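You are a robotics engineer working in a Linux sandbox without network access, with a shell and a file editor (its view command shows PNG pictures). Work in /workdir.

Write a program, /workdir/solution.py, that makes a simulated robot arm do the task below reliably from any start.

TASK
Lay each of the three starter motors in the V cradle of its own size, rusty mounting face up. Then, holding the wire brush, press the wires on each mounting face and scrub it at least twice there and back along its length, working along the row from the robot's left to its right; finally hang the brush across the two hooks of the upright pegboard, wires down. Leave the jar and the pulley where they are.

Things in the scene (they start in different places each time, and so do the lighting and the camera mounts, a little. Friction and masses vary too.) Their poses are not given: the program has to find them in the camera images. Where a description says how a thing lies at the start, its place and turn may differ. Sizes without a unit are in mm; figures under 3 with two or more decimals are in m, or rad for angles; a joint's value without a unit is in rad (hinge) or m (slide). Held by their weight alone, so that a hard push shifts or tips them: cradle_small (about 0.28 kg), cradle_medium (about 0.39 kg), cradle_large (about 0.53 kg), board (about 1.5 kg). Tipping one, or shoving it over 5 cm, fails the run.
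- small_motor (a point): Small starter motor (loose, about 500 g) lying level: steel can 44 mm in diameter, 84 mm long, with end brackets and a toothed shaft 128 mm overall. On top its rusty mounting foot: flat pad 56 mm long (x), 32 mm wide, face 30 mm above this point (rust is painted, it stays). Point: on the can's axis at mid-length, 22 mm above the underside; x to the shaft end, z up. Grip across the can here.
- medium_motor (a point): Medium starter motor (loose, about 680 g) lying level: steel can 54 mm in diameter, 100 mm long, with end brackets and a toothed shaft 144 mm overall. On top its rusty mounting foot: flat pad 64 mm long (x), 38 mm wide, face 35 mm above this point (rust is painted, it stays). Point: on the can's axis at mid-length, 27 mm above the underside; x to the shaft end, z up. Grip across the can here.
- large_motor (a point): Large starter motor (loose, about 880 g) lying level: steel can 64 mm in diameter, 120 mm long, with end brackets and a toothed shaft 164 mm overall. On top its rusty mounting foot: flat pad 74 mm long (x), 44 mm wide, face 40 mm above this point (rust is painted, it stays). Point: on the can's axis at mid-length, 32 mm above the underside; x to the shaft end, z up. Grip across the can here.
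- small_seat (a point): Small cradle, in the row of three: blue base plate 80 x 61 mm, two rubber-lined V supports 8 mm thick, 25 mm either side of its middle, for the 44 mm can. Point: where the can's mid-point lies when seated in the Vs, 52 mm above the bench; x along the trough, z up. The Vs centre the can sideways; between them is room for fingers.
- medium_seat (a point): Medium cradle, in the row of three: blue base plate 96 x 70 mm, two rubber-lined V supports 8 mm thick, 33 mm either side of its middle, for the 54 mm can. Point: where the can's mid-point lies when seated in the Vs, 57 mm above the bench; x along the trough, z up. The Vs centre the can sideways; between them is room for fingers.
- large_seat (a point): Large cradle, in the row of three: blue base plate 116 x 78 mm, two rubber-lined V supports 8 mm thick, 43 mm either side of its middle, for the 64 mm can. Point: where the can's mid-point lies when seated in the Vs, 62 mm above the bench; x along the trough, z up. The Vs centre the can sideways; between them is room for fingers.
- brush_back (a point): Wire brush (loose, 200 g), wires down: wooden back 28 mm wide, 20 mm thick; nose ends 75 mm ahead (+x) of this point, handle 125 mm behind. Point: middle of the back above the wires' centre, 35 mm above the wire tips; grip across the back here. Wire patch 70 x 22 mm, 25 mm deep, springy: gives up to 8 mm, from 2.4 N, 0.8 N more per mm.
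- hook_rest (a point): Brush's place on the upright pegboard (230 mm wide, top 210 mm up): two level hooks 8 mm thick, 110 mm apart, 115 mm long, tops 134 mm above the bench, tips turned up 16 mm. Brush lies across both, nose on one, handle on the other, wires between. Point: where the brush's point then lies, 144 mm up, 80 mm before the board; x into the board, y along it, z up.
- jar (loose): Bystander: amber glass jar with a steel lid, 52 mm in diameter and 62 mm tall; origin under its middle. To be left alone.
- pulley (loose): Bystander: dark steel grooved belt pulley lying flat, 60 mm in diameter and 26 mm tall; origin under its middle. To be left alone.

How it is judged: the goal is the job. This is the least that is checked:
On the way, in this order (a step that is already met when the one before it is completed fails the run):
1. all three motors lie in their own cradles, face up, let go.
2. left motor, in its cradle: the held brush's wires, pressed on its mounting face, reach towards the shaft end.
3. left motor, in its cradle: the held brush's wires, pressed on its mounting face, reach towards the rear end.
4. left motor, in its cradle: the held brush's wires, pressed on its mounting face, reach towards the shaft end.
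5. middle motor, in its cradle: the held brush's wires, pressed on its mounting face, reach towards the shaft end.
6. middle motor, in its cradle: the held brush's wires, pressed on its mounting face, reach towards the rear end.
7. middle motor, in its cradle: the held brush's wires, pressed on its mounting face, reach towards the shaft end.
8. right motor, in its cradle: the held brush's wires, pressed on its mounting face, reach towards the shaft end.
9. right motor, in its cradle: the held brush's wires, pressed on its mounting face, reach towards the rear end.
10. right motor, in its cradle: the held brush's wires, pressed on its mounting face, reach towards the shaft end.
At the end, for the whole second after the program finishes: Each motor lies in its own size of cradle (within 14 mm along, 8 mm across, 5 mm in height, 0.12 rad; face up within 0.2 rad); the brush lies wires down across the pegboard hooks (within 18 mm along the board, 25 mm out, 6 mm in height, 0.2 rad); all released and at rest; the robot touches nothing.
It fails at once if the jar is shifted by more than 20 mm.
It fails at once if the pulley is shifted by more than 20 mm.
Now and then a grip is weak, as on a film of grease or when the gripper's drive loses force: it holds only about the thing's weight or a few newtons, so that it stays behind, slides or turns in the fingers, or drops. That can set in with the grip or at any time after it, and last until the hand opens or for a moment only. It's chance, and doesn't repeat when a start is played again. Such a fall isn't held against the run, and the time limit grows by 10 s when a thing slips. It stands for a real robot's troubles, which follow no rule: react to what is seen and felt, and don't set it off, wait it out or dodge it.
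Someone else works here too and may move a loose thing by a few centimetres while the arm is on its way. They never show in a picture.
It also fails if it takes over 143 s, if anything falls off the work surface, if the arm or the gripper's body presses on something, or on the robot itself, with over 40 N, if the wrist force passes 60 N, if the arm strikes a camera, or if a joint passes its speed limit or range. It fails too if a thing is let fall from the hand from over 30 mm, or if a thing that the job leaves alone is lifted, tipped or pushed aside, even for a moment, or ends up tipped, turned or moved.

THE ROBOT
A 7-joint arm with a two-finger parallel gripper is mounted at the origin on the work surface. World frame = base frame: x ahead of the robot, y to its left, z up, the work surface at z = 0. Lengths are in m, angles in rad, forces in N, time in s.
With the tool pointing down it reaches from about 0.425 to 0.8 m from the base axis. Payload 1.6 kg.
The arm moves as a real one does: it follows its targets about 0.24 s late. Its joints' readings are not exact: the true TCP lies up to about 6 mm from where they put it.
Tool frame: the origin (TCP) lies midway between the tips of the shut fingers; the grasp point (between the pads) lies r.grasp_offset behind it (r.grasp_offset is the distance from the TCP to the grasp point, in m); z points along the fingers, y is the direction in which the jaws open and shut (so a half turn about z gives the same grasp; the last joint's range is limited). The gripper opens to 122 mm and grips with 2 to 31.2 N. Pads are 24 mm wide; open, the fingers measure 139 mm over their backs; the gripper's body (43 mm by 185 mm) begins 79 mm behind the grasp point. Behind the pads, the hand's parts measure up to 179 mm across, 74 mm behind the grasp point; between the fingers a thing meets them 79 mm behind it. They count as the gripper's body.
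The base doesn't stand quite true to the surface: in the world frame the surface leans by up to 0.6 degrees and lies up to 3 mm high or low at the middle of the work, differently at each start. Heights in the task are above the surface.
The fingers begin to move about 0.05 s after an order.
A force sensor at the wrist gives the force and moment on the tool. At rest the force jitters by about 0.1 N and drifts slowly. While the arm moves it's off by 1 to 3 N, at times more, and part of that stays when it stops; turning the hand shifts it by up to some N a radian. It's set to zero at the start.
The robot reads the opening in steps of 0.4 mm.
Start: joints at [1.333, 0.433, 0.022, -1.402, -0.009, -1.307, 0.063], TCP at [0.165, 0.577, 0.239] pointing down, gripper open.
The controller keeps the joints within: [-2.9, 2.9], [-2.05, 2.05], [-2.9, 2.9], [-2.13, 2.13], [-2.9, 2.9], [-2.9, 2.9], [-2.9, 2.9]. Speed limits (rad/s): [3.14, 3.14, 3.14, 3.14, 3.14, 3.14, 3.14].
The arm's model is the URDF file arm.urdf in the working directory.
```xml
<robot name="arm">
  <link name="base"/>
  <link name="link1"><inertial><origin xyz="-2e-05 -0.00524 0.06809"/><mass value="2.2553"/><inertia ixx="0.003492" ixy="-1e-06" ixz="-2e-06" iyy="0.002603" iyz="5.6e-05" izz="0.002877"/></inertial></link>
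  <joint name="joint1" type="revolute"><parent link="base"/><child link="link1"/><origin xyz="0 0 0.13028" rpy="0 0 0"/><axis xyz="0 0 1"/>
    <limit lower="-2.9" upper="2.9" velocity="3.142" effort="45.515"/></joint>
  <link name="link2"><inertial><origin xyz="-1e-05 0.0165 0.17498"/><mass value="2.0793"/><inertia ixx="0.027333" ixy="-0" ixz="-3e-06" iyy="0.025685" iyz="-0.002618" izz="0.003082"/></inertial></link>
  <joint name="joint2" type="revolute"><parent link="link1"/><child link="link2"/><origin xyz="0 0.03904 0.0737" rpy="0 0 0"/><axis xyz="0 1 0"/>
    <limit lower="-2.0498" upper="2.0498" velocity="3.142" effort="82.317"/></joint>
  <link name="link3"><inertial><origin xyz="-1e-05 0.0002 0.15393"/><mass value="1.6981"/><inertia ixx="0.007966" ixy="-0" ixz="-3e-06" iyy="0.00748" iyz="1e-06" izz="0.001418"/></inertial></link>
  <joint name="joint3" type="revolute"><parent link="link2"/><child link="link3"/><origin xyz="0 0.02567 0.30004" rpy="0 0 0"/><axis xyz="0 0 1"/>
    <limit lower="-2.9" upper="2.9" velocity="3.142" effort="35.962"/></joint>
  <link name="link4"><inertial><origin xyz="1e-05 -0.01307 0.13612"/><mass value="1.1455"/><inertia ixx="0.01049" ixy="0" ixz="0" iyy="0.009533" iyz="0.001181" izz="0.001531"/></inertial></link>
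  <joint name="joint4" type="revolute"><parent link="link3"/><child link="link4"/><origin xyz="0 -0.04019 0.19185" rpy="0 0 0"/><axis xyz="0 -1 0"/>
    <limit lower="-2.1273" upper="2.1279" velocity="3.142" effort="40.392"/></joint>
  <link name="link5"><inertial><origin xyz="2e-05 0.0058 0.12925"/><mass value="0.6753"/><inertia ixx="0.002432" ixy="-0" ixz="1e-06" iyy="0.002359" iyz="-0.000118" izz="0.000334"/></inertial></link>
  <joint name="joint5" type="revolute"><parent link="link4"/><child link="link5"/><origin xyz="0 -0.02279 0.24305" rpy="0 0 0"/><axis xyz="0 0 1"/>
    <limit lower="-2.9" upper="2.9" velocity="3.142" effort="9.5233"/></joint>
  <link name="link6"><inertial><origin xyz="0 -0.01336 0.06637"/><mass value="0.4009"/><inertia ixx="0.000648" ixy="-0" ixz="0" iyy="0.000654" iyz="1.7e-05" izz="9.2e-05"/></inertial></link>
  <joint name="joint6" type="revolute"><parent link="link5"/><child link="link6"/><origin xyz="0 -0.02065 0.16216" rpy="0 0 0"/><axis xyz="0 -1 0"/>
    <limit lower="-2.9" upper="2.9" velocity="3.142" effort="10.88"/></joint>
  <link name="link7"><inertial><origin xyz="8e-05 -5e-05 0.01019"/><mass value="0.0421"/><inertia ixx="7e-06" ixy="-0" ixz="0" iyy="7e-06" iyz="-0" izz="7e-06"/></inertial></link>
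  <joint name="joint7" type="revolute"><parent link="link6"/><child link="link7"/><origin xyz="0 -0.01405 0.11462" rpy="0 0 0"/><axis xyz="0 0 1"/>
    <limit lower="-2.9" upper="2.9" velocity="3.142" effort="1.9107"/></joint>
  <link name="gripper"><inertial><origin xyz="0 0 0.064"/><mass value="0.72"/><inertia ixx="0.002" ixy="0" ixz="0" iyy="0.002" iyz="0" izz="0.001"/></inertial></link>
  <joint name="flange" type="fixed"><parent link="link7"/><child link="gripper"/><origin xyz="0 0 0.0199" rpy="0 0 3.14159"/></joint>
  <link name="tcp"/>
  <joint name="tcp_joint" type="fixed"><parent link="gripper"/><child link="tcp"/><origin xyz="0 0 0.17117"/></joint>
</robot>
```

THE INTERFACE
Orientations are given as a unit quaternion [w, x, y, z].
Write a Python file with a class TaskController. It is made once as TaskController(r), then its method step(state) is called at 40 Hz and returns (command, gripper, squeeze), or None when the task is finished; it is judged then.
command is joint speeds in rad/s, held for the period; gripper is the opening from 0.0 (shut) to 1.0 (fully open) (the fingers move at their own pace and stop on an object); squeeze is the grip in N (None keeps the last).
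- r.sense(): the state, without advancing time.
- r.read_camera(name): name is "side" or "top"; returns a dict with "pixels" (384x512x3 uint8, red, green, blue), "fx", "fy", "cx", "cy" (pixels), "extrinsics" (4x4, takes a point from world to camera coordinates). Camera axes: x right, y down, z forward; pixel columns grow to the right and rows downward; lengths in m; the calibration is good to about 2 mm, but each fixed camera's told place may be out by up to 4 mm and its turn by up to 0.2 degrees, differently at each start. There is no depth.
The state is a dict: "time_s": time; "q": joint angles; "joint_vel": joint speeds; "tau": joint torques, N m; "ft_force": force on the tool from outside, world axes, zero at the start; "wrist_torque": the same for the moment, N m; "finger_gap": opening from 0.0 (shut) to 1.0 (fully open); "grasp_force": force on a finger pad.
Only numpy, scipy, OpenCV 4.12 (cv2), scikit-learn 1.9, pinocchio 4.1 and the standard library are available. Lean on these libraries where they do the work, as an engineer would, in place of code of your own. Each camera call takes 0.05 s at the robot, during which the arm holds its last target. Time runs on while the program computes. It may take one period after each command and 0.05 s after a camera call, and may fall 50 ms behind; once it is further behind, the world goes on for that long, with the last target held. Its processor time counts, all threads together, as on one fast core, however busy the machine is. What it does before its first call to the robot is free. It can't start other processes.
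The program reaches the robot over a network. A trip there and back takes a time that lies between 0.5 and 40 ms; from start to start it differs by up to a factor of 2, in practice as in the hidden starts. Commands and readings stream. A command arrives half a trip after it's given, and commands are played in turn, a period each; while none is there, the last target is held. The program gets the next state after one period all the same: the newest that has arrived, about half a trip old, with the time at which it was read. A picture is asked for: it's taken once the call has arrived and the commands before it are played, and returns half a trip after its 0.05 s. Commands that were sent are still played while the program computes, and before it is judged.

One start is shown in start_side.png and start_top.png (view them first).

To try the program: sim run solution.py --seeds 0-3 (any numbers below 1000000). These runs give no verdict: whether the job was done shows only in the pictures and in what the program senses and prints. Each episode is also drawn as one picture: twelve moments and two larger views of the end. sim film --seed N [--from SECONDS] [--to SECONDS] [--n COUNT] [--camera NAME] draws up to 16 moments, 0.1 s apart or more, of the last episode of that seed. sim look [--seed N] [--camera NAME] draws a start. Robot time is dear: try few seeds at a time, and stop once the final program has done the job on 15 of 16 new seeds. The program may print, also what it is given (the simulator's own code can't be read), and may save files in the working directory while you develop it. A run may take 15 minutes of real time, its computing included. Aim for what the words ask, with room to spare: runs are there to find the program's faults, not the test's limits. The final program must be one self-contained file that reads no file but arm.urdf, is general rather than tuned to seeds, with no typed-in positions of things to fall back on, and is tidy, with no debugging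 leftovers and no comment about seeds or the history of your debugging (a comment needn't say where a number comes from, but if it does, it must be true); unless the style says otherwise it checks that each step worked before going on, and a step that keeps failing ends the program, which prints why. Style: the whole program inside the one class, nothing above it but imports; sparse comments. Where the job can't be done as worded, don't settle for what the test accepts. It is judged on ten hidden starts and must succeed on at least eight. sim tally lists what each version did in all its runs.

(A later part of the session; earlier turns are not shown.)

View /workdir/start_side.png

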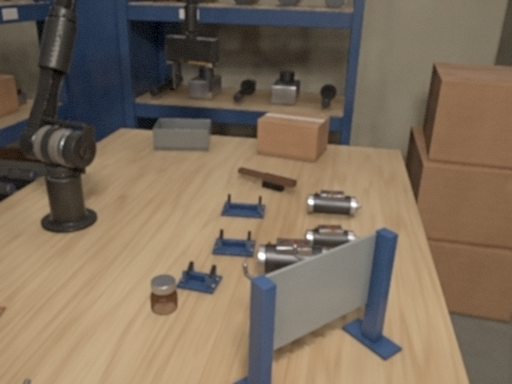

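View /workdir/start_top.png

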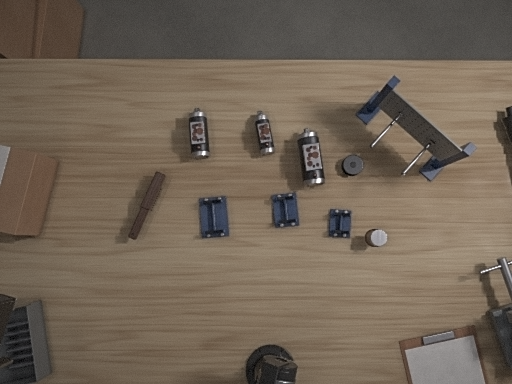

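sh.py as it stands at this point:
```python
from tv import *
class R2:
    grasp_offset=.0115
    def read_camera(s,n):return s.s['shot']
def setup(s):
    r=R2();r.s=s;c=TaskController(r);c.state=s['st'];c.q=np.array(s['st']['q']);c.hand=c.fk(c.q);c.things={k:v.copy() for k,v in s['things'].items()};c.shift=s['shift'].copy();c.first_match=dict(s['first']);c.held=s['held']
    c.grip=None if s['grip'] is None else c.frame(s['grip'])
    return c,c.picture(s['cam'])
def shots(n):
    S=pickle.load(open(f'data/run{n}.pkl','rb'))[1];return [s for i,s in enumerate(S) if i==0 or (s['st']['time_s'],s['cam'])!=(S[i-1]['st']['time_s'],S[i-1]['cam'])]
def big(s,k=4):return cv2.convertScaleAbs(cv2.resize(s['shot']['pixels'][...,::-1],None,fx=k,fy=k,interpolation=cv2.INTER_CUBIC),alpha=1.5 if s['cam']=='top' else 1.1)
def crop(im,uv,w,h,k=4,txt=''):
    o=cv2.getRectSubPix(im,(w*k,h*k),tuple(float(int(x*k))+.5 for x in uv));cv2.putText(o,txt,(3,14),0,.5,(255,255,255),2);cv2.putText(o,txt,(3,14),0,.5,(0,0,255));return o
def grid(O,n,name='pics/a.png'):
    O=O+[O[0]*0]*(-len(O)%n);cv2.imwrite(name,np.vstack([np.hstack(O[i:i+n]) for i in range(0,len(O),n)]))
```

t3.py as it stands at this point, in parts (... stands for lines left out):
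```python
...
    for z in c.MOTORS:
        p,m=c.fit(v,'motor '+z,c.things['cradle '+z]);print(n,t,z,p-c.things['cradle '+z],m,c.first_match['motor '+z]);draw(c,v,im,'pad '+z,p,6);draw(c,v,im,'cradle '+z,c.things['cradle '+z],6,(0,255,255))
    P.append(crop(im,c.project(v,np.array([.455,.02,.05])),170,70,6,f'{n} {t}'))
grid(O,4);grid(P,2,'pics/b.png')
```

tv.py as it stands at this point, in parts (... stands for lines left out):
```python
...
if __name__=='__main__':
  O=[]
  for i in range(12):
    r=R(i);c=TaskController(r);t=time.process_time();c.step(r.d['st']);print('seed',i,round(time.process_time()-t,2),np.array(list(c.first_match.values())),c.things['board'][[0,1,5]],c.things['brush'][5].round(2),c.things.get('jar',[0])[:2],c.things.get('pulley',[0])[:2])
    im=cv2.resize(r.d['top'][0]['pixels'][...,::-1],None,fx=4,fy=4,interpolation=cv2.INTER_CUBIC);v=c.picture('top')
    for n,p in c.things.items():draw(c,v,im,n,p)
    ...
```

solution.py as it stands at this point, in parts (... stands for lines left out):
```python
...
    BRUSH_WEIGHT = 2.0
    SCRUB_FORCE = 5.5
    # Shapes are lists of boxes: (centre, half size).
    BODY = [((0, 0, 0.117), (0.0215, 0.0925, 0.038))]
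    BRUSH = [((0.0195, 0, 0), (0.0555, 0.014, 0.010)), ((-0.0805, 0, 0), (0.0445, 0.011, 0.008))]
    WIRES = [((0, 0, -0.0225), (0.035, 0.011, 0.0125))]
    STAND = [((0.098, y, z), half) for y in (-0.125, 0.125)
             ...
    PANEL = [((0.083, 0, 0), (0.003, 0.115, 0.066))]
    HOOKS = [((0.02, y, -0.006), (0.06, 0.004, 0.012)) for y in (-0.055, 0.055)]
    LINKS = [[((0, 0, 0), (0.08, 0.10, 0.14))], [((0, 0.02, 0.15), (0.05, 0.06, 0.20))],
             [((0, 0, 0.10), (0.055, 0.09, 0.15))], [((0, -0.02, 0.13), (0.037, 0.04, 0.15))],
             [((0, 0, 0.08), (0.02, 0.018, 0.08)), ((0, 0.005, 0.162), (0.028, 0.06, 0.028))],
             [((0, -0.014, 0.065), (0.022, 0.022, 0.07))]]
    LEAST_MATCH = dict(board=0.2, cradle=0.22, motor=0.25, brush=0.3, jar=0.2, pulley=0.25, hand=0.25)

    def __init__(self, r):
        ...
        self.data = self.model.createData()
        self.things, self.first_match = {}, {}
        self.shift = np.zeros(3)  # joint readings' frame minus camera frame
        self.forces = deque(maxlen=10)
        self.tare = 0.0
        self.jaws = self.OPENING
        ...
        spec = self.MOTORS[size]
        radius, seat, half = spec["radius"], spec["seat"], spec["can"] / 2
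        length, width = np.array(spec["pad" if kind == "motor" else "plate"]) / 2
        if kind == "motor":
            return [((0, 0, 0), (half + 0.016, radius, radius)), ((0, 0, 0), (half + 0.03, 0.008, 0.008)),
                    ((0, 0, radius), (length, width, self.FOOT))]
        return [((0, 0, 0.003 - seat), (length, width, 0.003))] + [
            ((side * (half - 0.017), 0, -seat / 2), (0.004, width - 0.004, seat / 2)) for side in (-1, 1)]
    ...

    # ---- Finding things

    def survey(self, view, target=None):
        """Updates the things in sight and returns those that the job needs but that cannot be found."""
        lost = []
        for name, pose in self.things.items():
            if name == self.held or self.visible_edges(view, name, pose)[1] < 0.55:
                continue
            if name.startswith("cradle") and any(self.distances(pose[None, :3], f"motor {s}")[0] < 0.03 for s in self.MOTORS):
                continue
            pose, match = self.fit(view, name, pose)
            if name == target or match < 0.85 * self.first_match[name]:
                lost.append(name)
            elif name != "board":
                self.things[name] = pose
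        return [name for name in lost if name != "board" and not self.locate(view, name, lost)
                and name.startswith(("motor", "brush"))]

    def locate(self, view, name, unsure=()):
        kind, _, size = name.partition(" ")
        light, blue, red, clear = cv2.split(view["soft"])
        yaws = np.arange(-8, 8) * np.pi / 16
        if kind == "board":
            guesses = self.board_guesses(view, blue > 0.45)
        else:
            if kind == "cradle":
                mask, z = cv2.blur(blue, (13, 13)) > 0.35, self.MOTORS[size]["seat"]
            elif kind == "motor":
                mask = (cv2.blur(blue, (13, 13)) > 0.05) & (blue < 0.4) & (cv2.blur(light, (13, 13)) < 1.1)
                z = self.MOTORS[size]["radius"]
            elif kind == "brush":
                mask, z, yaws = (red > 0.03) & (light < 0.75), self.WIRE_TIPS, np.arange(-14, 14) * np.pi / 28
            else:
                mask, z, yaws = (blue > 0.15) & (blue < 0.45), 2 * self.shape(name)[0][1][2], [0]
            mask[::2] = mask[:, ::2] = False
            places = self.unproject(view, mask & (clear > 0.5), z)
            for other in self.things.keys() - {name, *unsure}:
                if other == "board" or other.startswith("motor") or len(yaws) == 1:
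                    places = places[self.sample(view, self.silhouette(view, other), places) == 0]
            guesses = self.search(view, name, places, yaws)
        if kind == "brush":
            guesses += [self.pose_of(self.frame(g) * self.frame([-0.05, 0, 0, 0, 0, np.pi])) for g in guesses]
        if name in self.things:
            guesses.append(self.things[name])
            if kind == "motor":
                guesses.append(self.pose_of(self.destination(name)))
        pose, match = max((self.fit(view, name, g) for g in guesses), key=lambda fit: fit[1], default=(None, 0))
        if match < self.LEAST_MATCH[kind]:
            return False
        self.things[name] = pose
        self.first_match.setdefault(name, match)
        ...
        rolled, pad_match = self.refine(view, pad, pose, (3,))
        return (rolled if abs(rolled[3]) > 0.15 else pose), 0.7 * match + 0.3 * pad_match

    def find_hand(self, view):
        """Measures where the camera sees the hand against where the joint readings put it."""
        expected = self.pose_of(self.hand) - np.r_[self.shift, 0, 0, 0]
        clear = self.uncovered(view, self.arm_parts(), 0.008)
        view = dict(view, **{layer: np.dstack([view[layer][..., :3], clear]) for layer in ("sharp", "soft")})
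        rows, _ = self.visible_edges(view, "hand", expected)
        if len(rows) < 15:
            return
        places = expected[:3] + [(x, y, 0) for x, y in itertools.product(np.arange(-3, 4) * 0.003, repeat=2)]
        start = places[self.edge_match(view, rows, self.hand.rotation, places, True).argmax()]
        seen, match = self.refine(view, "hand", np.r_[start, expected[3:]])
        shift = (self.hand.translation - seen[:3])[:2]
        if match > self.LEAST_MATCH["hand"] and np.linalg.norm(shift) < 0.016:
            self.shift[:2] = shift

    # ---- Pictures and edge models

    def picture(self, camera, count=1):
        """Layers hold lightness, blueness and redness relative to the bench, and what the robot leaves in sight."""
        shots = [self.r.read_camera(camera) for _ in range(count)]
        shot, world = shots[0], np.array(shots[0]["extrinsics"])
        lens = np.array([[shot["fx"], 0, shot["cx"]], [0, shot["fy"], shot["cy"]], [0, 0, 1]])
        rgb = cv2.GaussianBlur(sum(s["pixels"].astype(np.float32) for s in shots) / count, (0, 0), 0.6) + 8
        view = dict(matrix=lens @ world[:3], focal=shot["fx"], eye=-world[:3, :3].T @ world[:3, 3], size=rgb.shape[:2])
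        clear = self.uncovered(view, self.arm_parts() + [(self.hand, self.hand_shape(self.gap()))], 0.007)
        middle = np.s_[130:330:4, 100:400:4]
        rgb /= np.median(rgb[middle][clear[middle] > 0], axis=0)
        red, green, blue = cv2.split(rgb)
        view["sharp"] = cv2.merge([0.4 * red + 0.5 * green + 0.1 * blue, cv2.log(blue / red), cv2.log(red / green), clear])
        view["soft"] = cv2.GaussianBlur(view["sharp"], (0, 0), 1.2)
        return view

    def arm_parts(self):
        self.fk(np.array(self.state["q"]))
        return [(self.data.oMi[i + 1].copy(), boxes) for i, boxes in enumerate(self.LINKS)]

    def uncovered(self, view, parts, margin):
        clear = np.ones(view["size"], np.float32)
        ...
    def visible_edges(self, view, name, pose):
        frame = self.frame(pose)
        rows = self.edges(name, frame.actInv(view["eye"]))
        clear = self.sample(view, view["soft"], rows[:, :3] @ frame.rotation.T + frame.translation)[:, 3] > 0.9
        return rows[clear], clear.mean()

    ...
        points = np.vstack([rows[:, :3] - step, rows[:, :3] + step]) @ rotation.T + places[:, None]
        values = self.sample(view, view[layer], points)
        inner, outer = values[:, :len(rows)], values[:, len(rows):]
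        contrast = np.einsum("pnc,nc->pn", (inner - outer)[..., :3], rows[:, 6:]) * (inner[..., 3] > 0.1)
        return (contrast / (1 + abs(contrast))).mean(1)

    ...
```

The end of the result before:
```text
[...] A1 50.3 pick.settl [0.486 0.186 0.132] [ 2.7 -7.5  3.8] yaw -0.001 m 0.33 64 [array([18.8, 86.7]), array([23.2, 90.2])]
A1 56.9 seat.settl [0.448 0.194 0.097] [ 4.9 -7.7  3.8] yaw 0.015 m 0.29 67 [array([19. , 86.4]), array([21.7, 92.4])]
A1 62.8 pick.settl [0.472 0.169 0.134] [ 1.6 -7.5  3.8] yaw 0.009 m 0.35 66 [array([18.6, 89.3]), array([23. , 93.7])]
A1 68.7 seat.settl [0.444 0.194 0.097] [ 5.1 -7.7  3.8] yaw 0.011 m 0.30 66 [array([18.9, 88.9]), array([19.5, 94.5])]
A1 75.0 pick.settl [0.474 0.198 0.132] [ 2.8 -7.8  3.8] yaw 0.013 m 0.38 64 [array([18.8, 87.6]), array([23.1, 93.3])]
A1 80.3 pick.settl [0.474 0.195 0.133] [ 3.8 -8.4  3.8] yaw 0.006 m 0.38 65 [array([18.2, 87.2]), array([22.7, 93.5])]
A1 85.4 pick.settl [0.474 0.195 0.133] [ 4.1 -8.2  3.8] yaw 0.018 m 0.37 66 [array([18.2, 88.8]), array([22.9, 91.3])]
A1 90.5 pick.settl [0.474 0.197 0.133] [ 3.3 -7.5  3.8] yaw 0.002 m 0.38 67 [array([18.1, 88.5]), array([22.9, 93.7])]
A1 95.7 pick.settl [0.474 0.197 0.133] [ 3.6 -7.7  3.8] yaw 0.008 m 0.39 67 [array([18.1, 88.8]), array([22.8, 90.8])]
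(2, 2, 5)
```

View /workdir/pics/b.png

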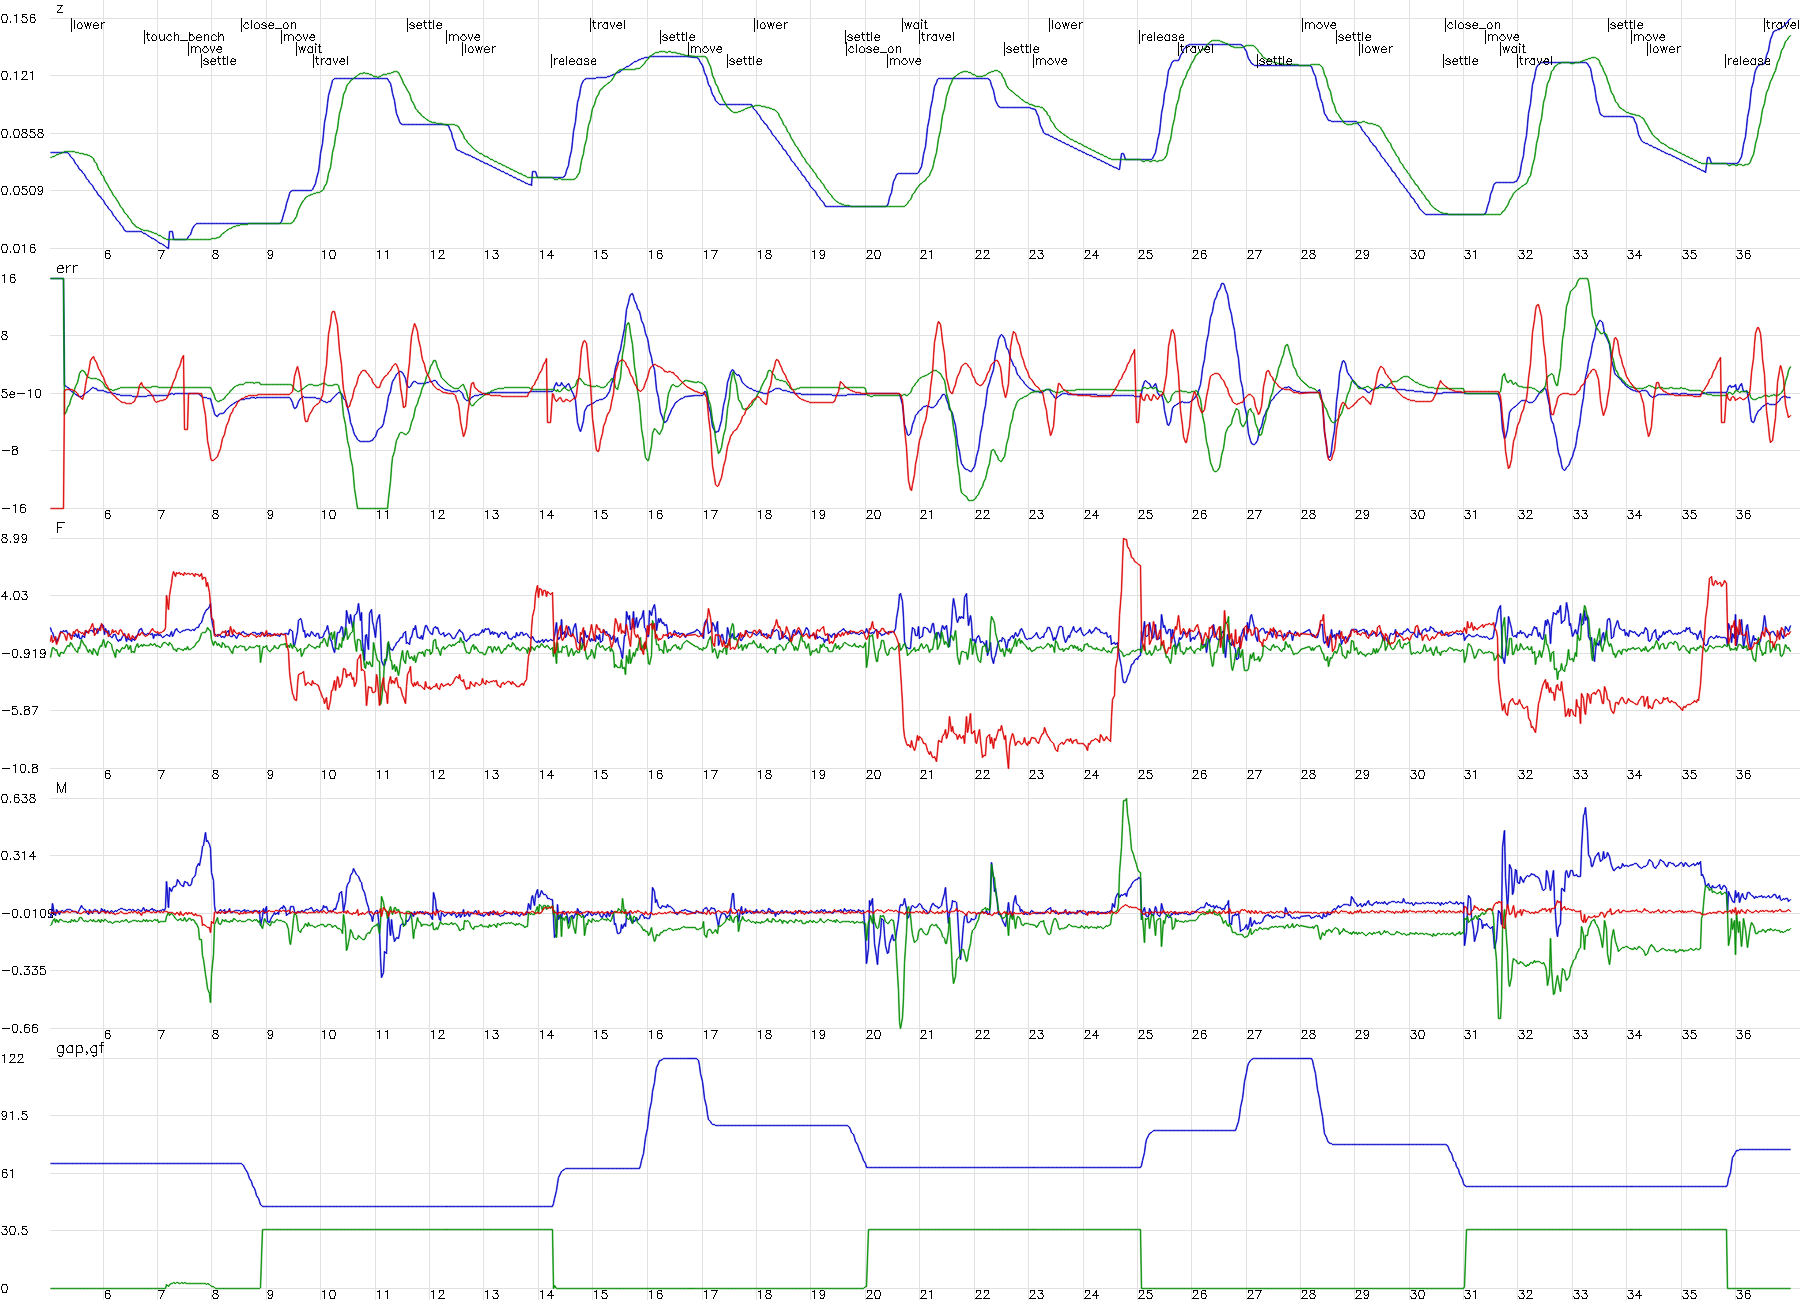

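```bash
cd /workdir; cat > ed.py <<'E'
import re
class Ed:
    def __init__(s):s.t=open('solution.py').read()
    def rep(s,a,b):
        assert s.t.count(a)==1,(s.t.count(a),a);s.t=s.t.replace(a,b)
    def fn(s,name,new):
        m=re.search(r'    def %s\(.*?(?=\n\n    (def |@|# ----)|\n*\Z)'%name,s.t,re.S);assert m,name
        s.t=s.t[:m.start()]+new.strip('\n')+s.t[m.end():]
        s.t=s.t.replace('\n\n\n\n','\n\n')
    def save(s):open('solution.py','w').write(s.t)
E
cat > e1.py <<'E'
from ed import Ed
e=Ed()
e.rep("""[((0, -0.02, 0.13), (0.037, 0.04, 0.15))],
             [((0, 0, 0.08), (0.02, 0.018, 0.08)), ((0, 0.005, 0.162), (0.028, 0.06, 0.028))],
             [((0, -0.014, 0.065), (0.022, 0.022, 0.07))]]""","""[((0, -0.02, 0.13), (0.028, 0.03, 0.145))],
             [((0, 0, 0.08), (0.012, 0.014, 0.08)), ((0, 0.005, 0.162), (0.02, 0.056, 0.02))],
             [((0, -0.014, 0.065), (0.015, 0.015, 0.07))]]""")
e.rep("hand=0.25)","hand=0.18)")
e.rep("        self.forces = deque","        self.sightings = []\n        self.forces = deque")
e.fn('survey','''
    def survey(self, view, target=None):
        """Updates the things in sight and returns those that the job needs but that cannot be found."""
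        lost = []
        for name, pose in self.things.items():
            if name.startswith(("board", "cradle")) or name == self.held or self.visible_edges(view, name, pose)[1] < 0.55:
                continue
            pose, match = self.fit(view, name, pose)
            if name == target or match < 0.85 * self.first_match[name]:
                lost.append(name)
            else:
                self.things[name] = pose
        missing = []
        while lost:
            name = lost.pop(0)
            if not self.locate(view, name, lost) and name.startswith(("motor", "brush")):
                missing.append(name)
        for size in self.MOTORS:
            self.track_cradle(view, size)
        return missing

    def track_cradle(self, view, size):
        """Follows a cradle that has been nudged, and refits any motor that lies in its Vs."""
        name, motors = f"cradle {size}", [f"motor {s}" for s in self.MOTORS]
        pose = self.things[name]
        if self.visible_edges(view, name, pose)[1] < 0.9:
            return
        bare = self.masked(view, [(self.frame(self.things[m]), self.shape(m)) for m in motors], -0.003)
        empty = self.visible_edges(bare, name, pose)[1] > 0.7
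        seen, match = self.refine(bare, name, pose, (0, 1, 5) if empty else (1, 5))
        if empty and match < 0.8 * self.first_match[name]:
            self.locate(bare, name)
        elif match > self.LEAST_MATCH["cradle"] and any(abs(seen - pose) > (0.002, 0.002, 1, 1, 1, 0.05)):
            self.things[name] = seen
        for other, motor in zip(self.MOTORS, motors):
            rise = np.sqrt(2) * (self.MOTORS[other]["radius"] - self.MOTORS[size]["radius"])
            seat = self.frame(self.things[name] + (0, 0, rise, 0, 0, 0))
            lifted = self.along_ray(view, self.things[motor], seat.translation[2])
            x, y, _, roll, _, yaw = self.pose_of(seat.actInv(self.frame(lifted)))
            if abs(x) < 0.04 and abs(y) < 0.01 and abs(yaw) < 0.2:
                self.things[motor] = self.fit(view, motor, self.pose_of(seat * self.frame([x, 0, 0, roll, 0, 0])))[0]

    @staticmethod
    def along_ray(view, pose, z):
        ray = pose[:3] - view["eye"]
        return np.r_[pose[:3] + ray * (z - pose[2]) / ray[2], pose[3:]]
''')
e.rep("light, blue, red, clear = cv2.split","light, blue, red, _, clear = cv2.split")
e.rep("""            if kind == "motor":
                guesses.append(self.pose_of(self.destination(name)))
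""","")
e.rep("""guesses = self.search(view, name, places, yaws)
""","""guesses = self.search(view, name.replace("motor", "can"), places, yaws)
        if kind == "motor":
            guesses = [self.guess_roll(view, size, g) for g in guesses]
""")
e.fn('fit','''
    def guess_roll(self, view, size, pose):
        can = self.frame(self.refine(view, f"can {size}", pose)[0])
        frames = [can * self.frame([0, 0, 0, roll, 0, 0]) for roll in np.linspace(-1.8, 1.8, 19)]
        return self.pose_of(max(frames, key=lambda f: self.edge_match(
            view, self.edges(f"pad {size}", f.actInv(view["eye"])), f.rotation, f.translation[None], True)[0]))

    def fit(self, view, name, pose):
        if not name.startswith("motor"):
            return self.refine(view, name, pose)
        on_bench = pose[2] < self.MOTORS[name.split()[1]]["radius"] + 0.005
        for _ in range(2):
            pose, match = self.refine(view, name, pose, (0, 1, 3, 5) if on_bench else (0, 3))
        return pose, match
''')
e.fn('find_hand','''
    def find_hand(self, view):
        """Measures where the camera sees the hand against where the joint readings put it."""
        expected = self.pose_of(self.hand) - np.r_[self.shift, 0, 0, 0]
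        view = self.masked(view, self.arm_parts(), 0.008)
        rows, share = self.visible_edges(view, "hand", expected)
        if share > 0.25:
            ticks = np.arange(-7, 8) * (0.001 if self.sightings else 0.002)
            places = expected[:3] + [(x, y, 0) for x in ticks for y in ticks]
            start = places[self.edge_match(view, rows, self.hand.rotation, places, False).argmax()]
            seen, match = self.refine(view, "hand", np.r_[start, expected[3:]], (0, 1), False)
            if match > self.LEAST_MATCH["hand"]:
                ray = self.frame(seen).act(np.array([0, 0, self.BODY_TOP])) - view["eye"]
                slope = ray[:2] / ray[2]
                self.sightings.append((seen[:2], (self.hand.translation - seen[:3])[:2] - slope * self.shift[2], slope))
        self.update_shift()

    def update_shift(self):
        """Averages the sightings of the hand, favouring near ones and taming outliers."""
        if self.sightings:
            places, shifts, slopes = map(np.array, zip(*self.sightings))
            shifts = shifts + slopes * self.shift[2]
            median = np.median(shifts, axis=0)
            weights = np.exp(-np.linalg.norm(places - self.hand.translation[:2], axis=1) / 0.12)
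            self.shift[:2] = median + np.average(np.clip(shifts - median, -0.003, 0.003), axis=0, weights=weights)
''')
e.rep("    BODY = [((0, 0, 0.117), (0.0215, 0.0925, 0.038))]\n","    BODY = [((0, 0, 0.1175), (0.0215, 0.0925, 0.0385))]\n")
e.rep("    WIRE_TIPS","    BODY_TOP = 0.156\n    WIRE_TIPS")
e.rep("Layers hold lightness, blueness and redness relative to the bench, and what the robot leaves in sight.","Channels: lightness, blueness, redness and greyness relative to the bench, and what is in sight.")
e.rep("""        rgb /= np.median(rgb[middle][clear[middle] > 0], axis=0)
        red, green, blue = cv2.split(rgb)
        view["sharp"] = cv2.merge([0.4 * red + 0.5 * green + 0.1 * blue, cv2.log(blue / red), cv2.log(red / green), clear])
        view["soft"] = cv2.GaussianBlur(view["sharp"], (0, 0), 1.2)
        return view
""","""        bench = np.median(rgb[middle][clear[middle] > 0], axis=0)
        red, green, blue = cv2.split(rgb / bench)
        blueness, neutral = cv2.log(blue / red), np.log(bench[0] / bench[2])
        view["sharp"] = np.dstack([0.4 * red + 0.5 * green + 0.1 * blue, blueness, cv2.log(red / green),
                                   np.maximum(neutral - abs(blueness - neutral), 0), clear])
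        view["soft"] = cv2.GaussianBlur(view["sharp"], (0, 0), 1.2)
        return view

    def masked(self, view, parts, margin):
        clear = self.uncovered(view, parts, margin)
        return dict(view, **{layer: np.dstack([view[layer][..., :4], clear]) for layer in ("sharp", "soft")})
""")
e.rep("self.arm_parts() + [(self.hand, self.hand_shape(self.gap()))], 0.007)","self.arm_parts() + [(self.as_seen(self.hand), self.hand_shape(self.gap()))], 0.005)")
e.rep("""        return [(self.data.oMi[i + 1].copy(), boxes) for i, boxes in enumerate(self.LINKS)]
""","""        return [(self.as_seen(self.data.oMi[i + 1]), boxes) for i, boxes in enumerate(self.LINKS)]

    def as_seen(self, frame):
        return pin.SE3(frame.rotation, frame.translation - self.shift)
""")
e.rep("self.pose_of(self.hand) - np.r_[self.shift, 0, 0, 0]","self.pose_of(self.as_seen(self.hand))")
e.fn('edges','''
    def rectangle(self, length, width, z, contrast, eye):
        return np.vstack([self.line((0, 0, z) + s * a, b, s * a, contrast, eye, 0.005) for s in (-1, 1)
                          for a, b in itertools.permutations(np.diag([length, width, 0])[:2] / 2)])

    def edges(self, name, eye):
        """The edges that a camera at eye, in the thing's own frame, should see."""
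        kind, _, size = name.partition(" ")
        if kind == "brush":
            return self.outline(self.BRUSH, (-2, 0, 10, 0), eye)
        if kind == "board":
            return self.outline(self.STAND + self.PANEL, (-0.5, 5, 0, 0), eye)
        if kind == "hand":
            sides = self.outline(self.BODY, (-2, 0, 0, 0), eye)
            return np.vstack([self.rectangle(0.0376, 0.174, self.BODY_TOP, (4, 0, 0, 2), eye),
                              self.rectangle(0.046, 0.1856, self.BODY_TOP, (-3, 0, 0, 0), eye),
                              sides[sides[:, 2] < 0.1]])
        if kind in ("jar", "pulley"):
            radius, contrast = (0.024, (0, 0, 0, 6)) if kind == "jar" else (0.030, (-2, 0, 0, 3))
            turn = np.arange(32) * np.pi / 16
            rim = radius * np.c_[np.cos(turn), np.sin(turn), 0 * turn]
            return self.edge(rim, np.cross((0, 0, 1), rim), rim, contrast, eye)
        spec = self.MOTORS[size]
        if kind == "cradle":
            return self.rectangle(*spec["plate"], 0.006 - spec["seat"], (-1, 2, 0, 0), eye)
        return self.motor_edges(kind, spec, eye)

    def motor_edges(self, part, spec, eye):
        """Edges of the dark "can", of the bright "pad", or of the whole "motor"."""
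        x, y, z = np.eye(3)
        radius, half, (length, width) = spec["radius"], spec["can"] / 2, np.array(spec["pad"]) / 2
        facing = eye * (0, 1, 1) / np.linalg.norm(eye[1:])
        across = np.array([0, -facing[2], facing[1]])
        base, top = np.sqrt(radius ** 2 - width ** 2) * z, (radius + self.FOOT) * z
        faces = [(z, top - width * y, top + width * y)] + [(s * y, base + s * width * y, top + s * width * y) for s in (-1, 1)]
        faces = [(a, b) for normal, a, b in faces if normal @ facing > 0.45]
        rows = []
        for s in (-1, 1):
            corner = max(itertools.chain(*faces), key=lambda c: s * c @ across, default=top)
            overhangs = s * corner @ across > radius - 0.0025
            if part != "can":
                contrast = (0, 0, 0, 4) if overhangs else (4, 0, 0, 0)
                rows.append(self.line(corner, length * x, s * across, contrast, eye, 0.03 if overhangs else 0.008))
                rows += [self.line((a + b) / 2 + s * length * x, (a - b) / 2, s * x, (4, 0, 0, 0), eye, 0.005) for a, b in faces]
            if part != "pad":
                side = self.line(s * radius * across, half * x, s * across, (-3, 0, 0, 4), eye)
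                rows.append(side[abs(side[:, 0]) > length] if overhangs and part == "motor" else side)
                turn = np.linspace(-0.9, 0.9, 9)[:, None]
                rim = radius * (np.cos(turn) * facing + np.sin(turn) * across)
                rows.append(self.edge(rim + s * half * x, np.cross(x, rim), s * x, (-3, 0, 0, 0), eye))
        return np.vstack(rows)
''')
e.rep("frame.translation)[:, 3] > 0.9","frame.translation)[:, 4] > 0.9")
e.rep("(inner - outer)[..., :3], rows[:, 6:]) * (inner[..., 3] > 0.1)","(inner - outer)[..., :4], rows[:, 6:]) * (inner[..., 4] > 0.1)")
e.fn('refine','''
    def refine(self, view, name, pose, free=(0, 1, 5), rough=True):
        """Adjusts the free coordinates (along, across, up, roll, pitch, yaw) until the edges match best."""
        rows, share = self.visible_edges(view, name, pose)
        if share < 0.2:
            return pose, 0.0
        steps = np.diag([0.002, 0.002, 0.002, 0.06, 0.03, 0.03])[list(free)]
        steps[:, :3] = steps[:, :3] @ pin.rpy.rpyToMatrix(0, 0, pose[5]).T
        simplex = np.vstack([np.zeros(len(free)), np.eye(len(free))])

        def cost(change, coarse):
            moved = self.frame(pose + change @ steps)
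            return -self.edge_match(view, rows, moved.rotation, moved.translation[None], coarse)[0]

        for coarse, size in [(True, 1.0)] * rough + [(False, 0.4)]:
            result = minimize(cost, simplex[0], (coarse,), "Nelder-Mead",
                              options=dict(initial_simplex=simplex * size, xatol=0.2 * size, fatol=1))
            pose = pose + result.x @ steps
        return pose, -result.fun
''')
e.save()
E
python e1.py; sed -i "s/c.things.get('pulley',\[0\])\[:2\])/[c.things['motor '+z][[1,3]] for z in c.MOTORS])/; s/,c.things\['board'\]\[\[0,1,5\]\]//" tv.py; export OMP_NUM_THREADS=1; python tv.py
cat > t3.py <<'E'
from sh import *
P=[]
for n,t2 in(('A0',(38.5,50.7,62.9)),('A1',(37.1,48.5,61.3,73.1))):
  S=[s for s in shots(n) if s['cam']=='top'];sg=[];sh=np.array([0,0,dict(A0=.009,A1=.0038)[n]]);out=[]
  for s in S:
    if 'settle' in s['tag']:
        c,v=setup(s);c.shift=sh;c.sightings=sg;k=len(sg);c.find_hand(v);out.append(str(((sg[-1][1]+sg[-1][2]*sh[2])*1e3).round(1)) if len(sg)>k else 'none')
  print(*out)
  th=S[1]['things']
  for t in t2:
    s=min(S,key=lambda s:abs(s['st']['time_s']-t));c,v=setup(s);im=big(s,6);c.things=th
    for z in c.MOTORS:th['motor '+z]=th['cradle '+z].copy()
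    t0=time.process_time();print(c.survey(v),time.process_time()-t0)
    for z in c.MOTORS:
        m='motor '+z;print(n,t,z,c.relative(m,c.destination(m)),th['cradle '+z][[0,1,5]],'%.2f %.2f'%(c.fit(v,m,th[m])[1],c.first_match[m]));draw(c,v,im,m,th[m],6);draw(c,v,im,'cradle '+z,c.things['cradle '+z],6,(0,255,255))
    P.append(crop(im,c.project(v,np.array([.455,.02,.05])),170,70,6,f'{n} {t}'))
grid(P,2,'pics/b.png')
E
python t3.py
```

View /workdir/pics/b.png

```text
seed 0 0.77 [0.451 0.389 0.383 0.359 0.536 0.551 0.512 0.545 0.375 0.464] 0.2 [ 0.434 -0.279] [array([0.184, 0.019]), array([-0.111, -0.017]), array([0.092, 0.025])]
seed 1 0.83 [0.446 0.407 0.347 0.363 0.497 0.451 0.483 0.492 0.375 0.409] 0.4 [ 0.415 -0.276] [array([0.104, 0.017]), array([0.274, 0.088]), array([-0.089, -0.055])]
seed 2 0.85 [0.421 0.389 0.379 0.359 0.503 0.494 0.411 0.533 0.392 0.354] 0.3 [ 0.444 -0.251] [array([ 0.053, -1.306]), array([-0.08 , -0.038]), array([0.194, 0.043])]
seed 3 0.78 [0.417 0.36  0.372 0.355 0.556 0.5   0.539 0.456 0.383 0.389] 0.32 [ 0.398 -0.278] [array([0.279, 0.038]), array([-0.113, -0.039]), array([ 0.06 , -0.007])]
seed 4 0.82 [0.429 0.386 0.371 0.374 0.554 0.56  0.464 0.507 0.396 0.412] 0.15 [ 0.367 -0.308] [array([0.271, 0.092]), array([-0.121, -0.058]), array([0.067, 0.026])]
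seed 5 0.82 [0.452 0.403 0.385 0.389 0.484 0.527 0.507 0.543 0.406 0.41 ] 0.05 [ 0.39  -0.307] [array([0.057, 0.022]), array([-0.027, -0.026]), array([0.268, 0.068])]
seed 6 0.75 [0.401 0.307 0.299 0.29  0.547 0.489 0.497 0.452 0.317 0.415] -0.01 [ 0.382 -0.304] [array([-0.139, -0.047]), array([0.241, 0.049]), array([ 0.058, -0.   ])]
seed 7 0.89 [0.386 0.389 0.367 0.377 0.578 0.552 0.471 0.562 0.409 0.361] -0.05 [ 0.374 -0.303] [array([-0.142, -0.08 ]), array([0.189, 0.065]), array([0.093, 0.035])]
seed 8 0.89 [0.386 0.375 0.358 0.357 0.579 0.581 0.478 0.515 0.309 0.461] -0.14 [ 0.363 -0.298] [array([0.261, 0.111]), array([ 0.017, -0.021]), array([-0.137, -0.027])]
seed 9 0.77 [0.43  0.406 0.394 0.374 0.534 0.498 0.502 0.583 0.41  0.404] -0.39 [ 0.417 -0.279] [array([-0.041, -0.044]), array([0.219, 0.053]), array([ 0.089, -0.003])]
seed 10 0.82 [0.444 0.339 0.331 0.336 0.449 0.489 0.483 0.465 0.362 0.425] 0.07 [ 0.39  -0.304] [array([-0.098, -0.024]), array([0.054, 0.035]), array([0.235, 0.067])]
seed 11 0.76 [0.43  0.388 0.377 0.379 0.563 0.553 0.539 0.515 0.371 0.388] 0.26 [ 0.409 -0.322] [array([ 0.024, -0.011]), array([0.199, 0.043]), array([-0.078, -0.007])]
[-7.2 -4.3] [-6.9 -0.8] [-6.9 -3.4] [-6.7 -4.1] [-9.1 -1. ] [-6.6 -3.8] [-7.4 -0.7] [-6.9 -1.1] [-7.4 -0.8] [-6.1 -0.8] [-5.7 -6.4] [-7.2 -5.1] [-7.2 -2.9] [-7.5 -3.3] [-7.4 -2.8] [-7.3 -1. ] none
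[] 0.06403996
A0 38.5 small [ 0.     0.     0.     0.114 -0.     0.   ] [ 0.492 -0.155 -0.108] 0.49 0.45
A0 38.5 medium [ 0.001 -0.     0.     0.018 -0.     0.   ] [0.424 0.032 0.053] 0.49 0.53
A0 38.5 large [ 0.001  0.     0.     0.072 -0.     0.   ] [ 0.454  0.153 -0.118] 0.53 0.52
[] 0.19940748000000008
A0 50.7 small [-0.004 -0.     0.    -0.07  -0.     0.   ] [ 0.493 -0.15  -0.096] 0.48 0.45
A0 50.7 medium [0.001 0.    0.    0.017 0.    0.   ] [0.424 0.032 0.053] 0.49 0.53
A0 50.7 large [ 0.001  0.     0.     0.07  -0.     0.   ] [ 0.454  0.153 -0.118] 0.53 0.52
[] 0.06093597000000006
A0 62.9 small [0.001 0.    0.    0.059 0.    0.   ] [ 0.493 -0.15  -0.096] 0.51 0.45
A0 62.9 medium [ 0.001  0.     0.     0.018 -0.     0.   ] [0.424 0.032 0.053] 0.48 0.53
A0 62.9 large [ 0.001  0.     0.     0.071 -0.     0.   ] [ 0.454  0.153 -0.118] 0.53 0.52
[ 4.4 -7.5] [ 1.9 -5.9] [ 2.7 -7.5] [ 2.1 -7.2] [ 2.8 -6.1] [ 2.6 -7.9] [ 2.6 -7.9] [ 2.1 -7.8] [ 2.9 -7.9] [ 2.7 -7.8] [ 2.7 -7.5] [ 2.6 -7.5] [ 2.9 -7.7] [ 3.7 -7.8] [ 3.4 -7.6] [ 3.2 -8.1] [ 3.3 -8. ]
[] 0.06331754000000012
A1 37.1 small [ 0.001 -0.     0.     0.048  0.     0.   ] [0.47  0.022 0.099] 0.39 0.42
A1 37.1 medium [-0.001 -0.     0.     0.075  0.     0.   ] [ 0.422 -0.145 -0.015] 0.48 0.43
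A1 37.1 large [-0.008  0.     0.    -0.121 -0.     0.   ] [0.447 0.202 0.004] 0.43 0.47
[] 0.1932654599999999
A1 48.5 small [ 0.001  0.     0.     0.03  -0.     0.   ] [0.47  0.022 0.099] 0.40 0.42
A1 48.5 medium [-0.001 -0.     0.     0.072  0.     0.   ] [ 0.422 -0.145 -0.015] 0.48 0.43
A1 48.5 large [ 0.005 -0.006 -0.03   0.075 -0.     0.02 ] [0.447 0.202 0.004] 0.53 0.47
[] 0.20586535000000006
A1 61.3 small [ 0.001 -0.     0.     0.033  0.     0.   ] [0.47  0.022 0.099] 0.40 0.42
A1 61.3 medium [-0.001  0.     0.     0.079  0.     0.   ] [ 0.422 -0.145 -0.015] 0.48 0.43
A1 61.3 large [-0.01  -0.021 -0.03   0.452  0.    -0.006] [0.447 0.202 0.004] 0.46 0.47
[] 0.21044824999999978
A1 73.1 small [ 0.001 -0.     0.     0.025 -0.     0.   ] [0.47  0.022 0.099] 0.40 0.42
A1 73.1 medium [-0.001  0.     0.     0.086  0.     0.   ] [ 0.422 -0.145 -0.015] 0.48 0.43
A1 73.1 large [-0.007 -0.006 -0.03   1.61   0.    -0.001] [0.447 0.202 0.004] 0.53 0.47
```

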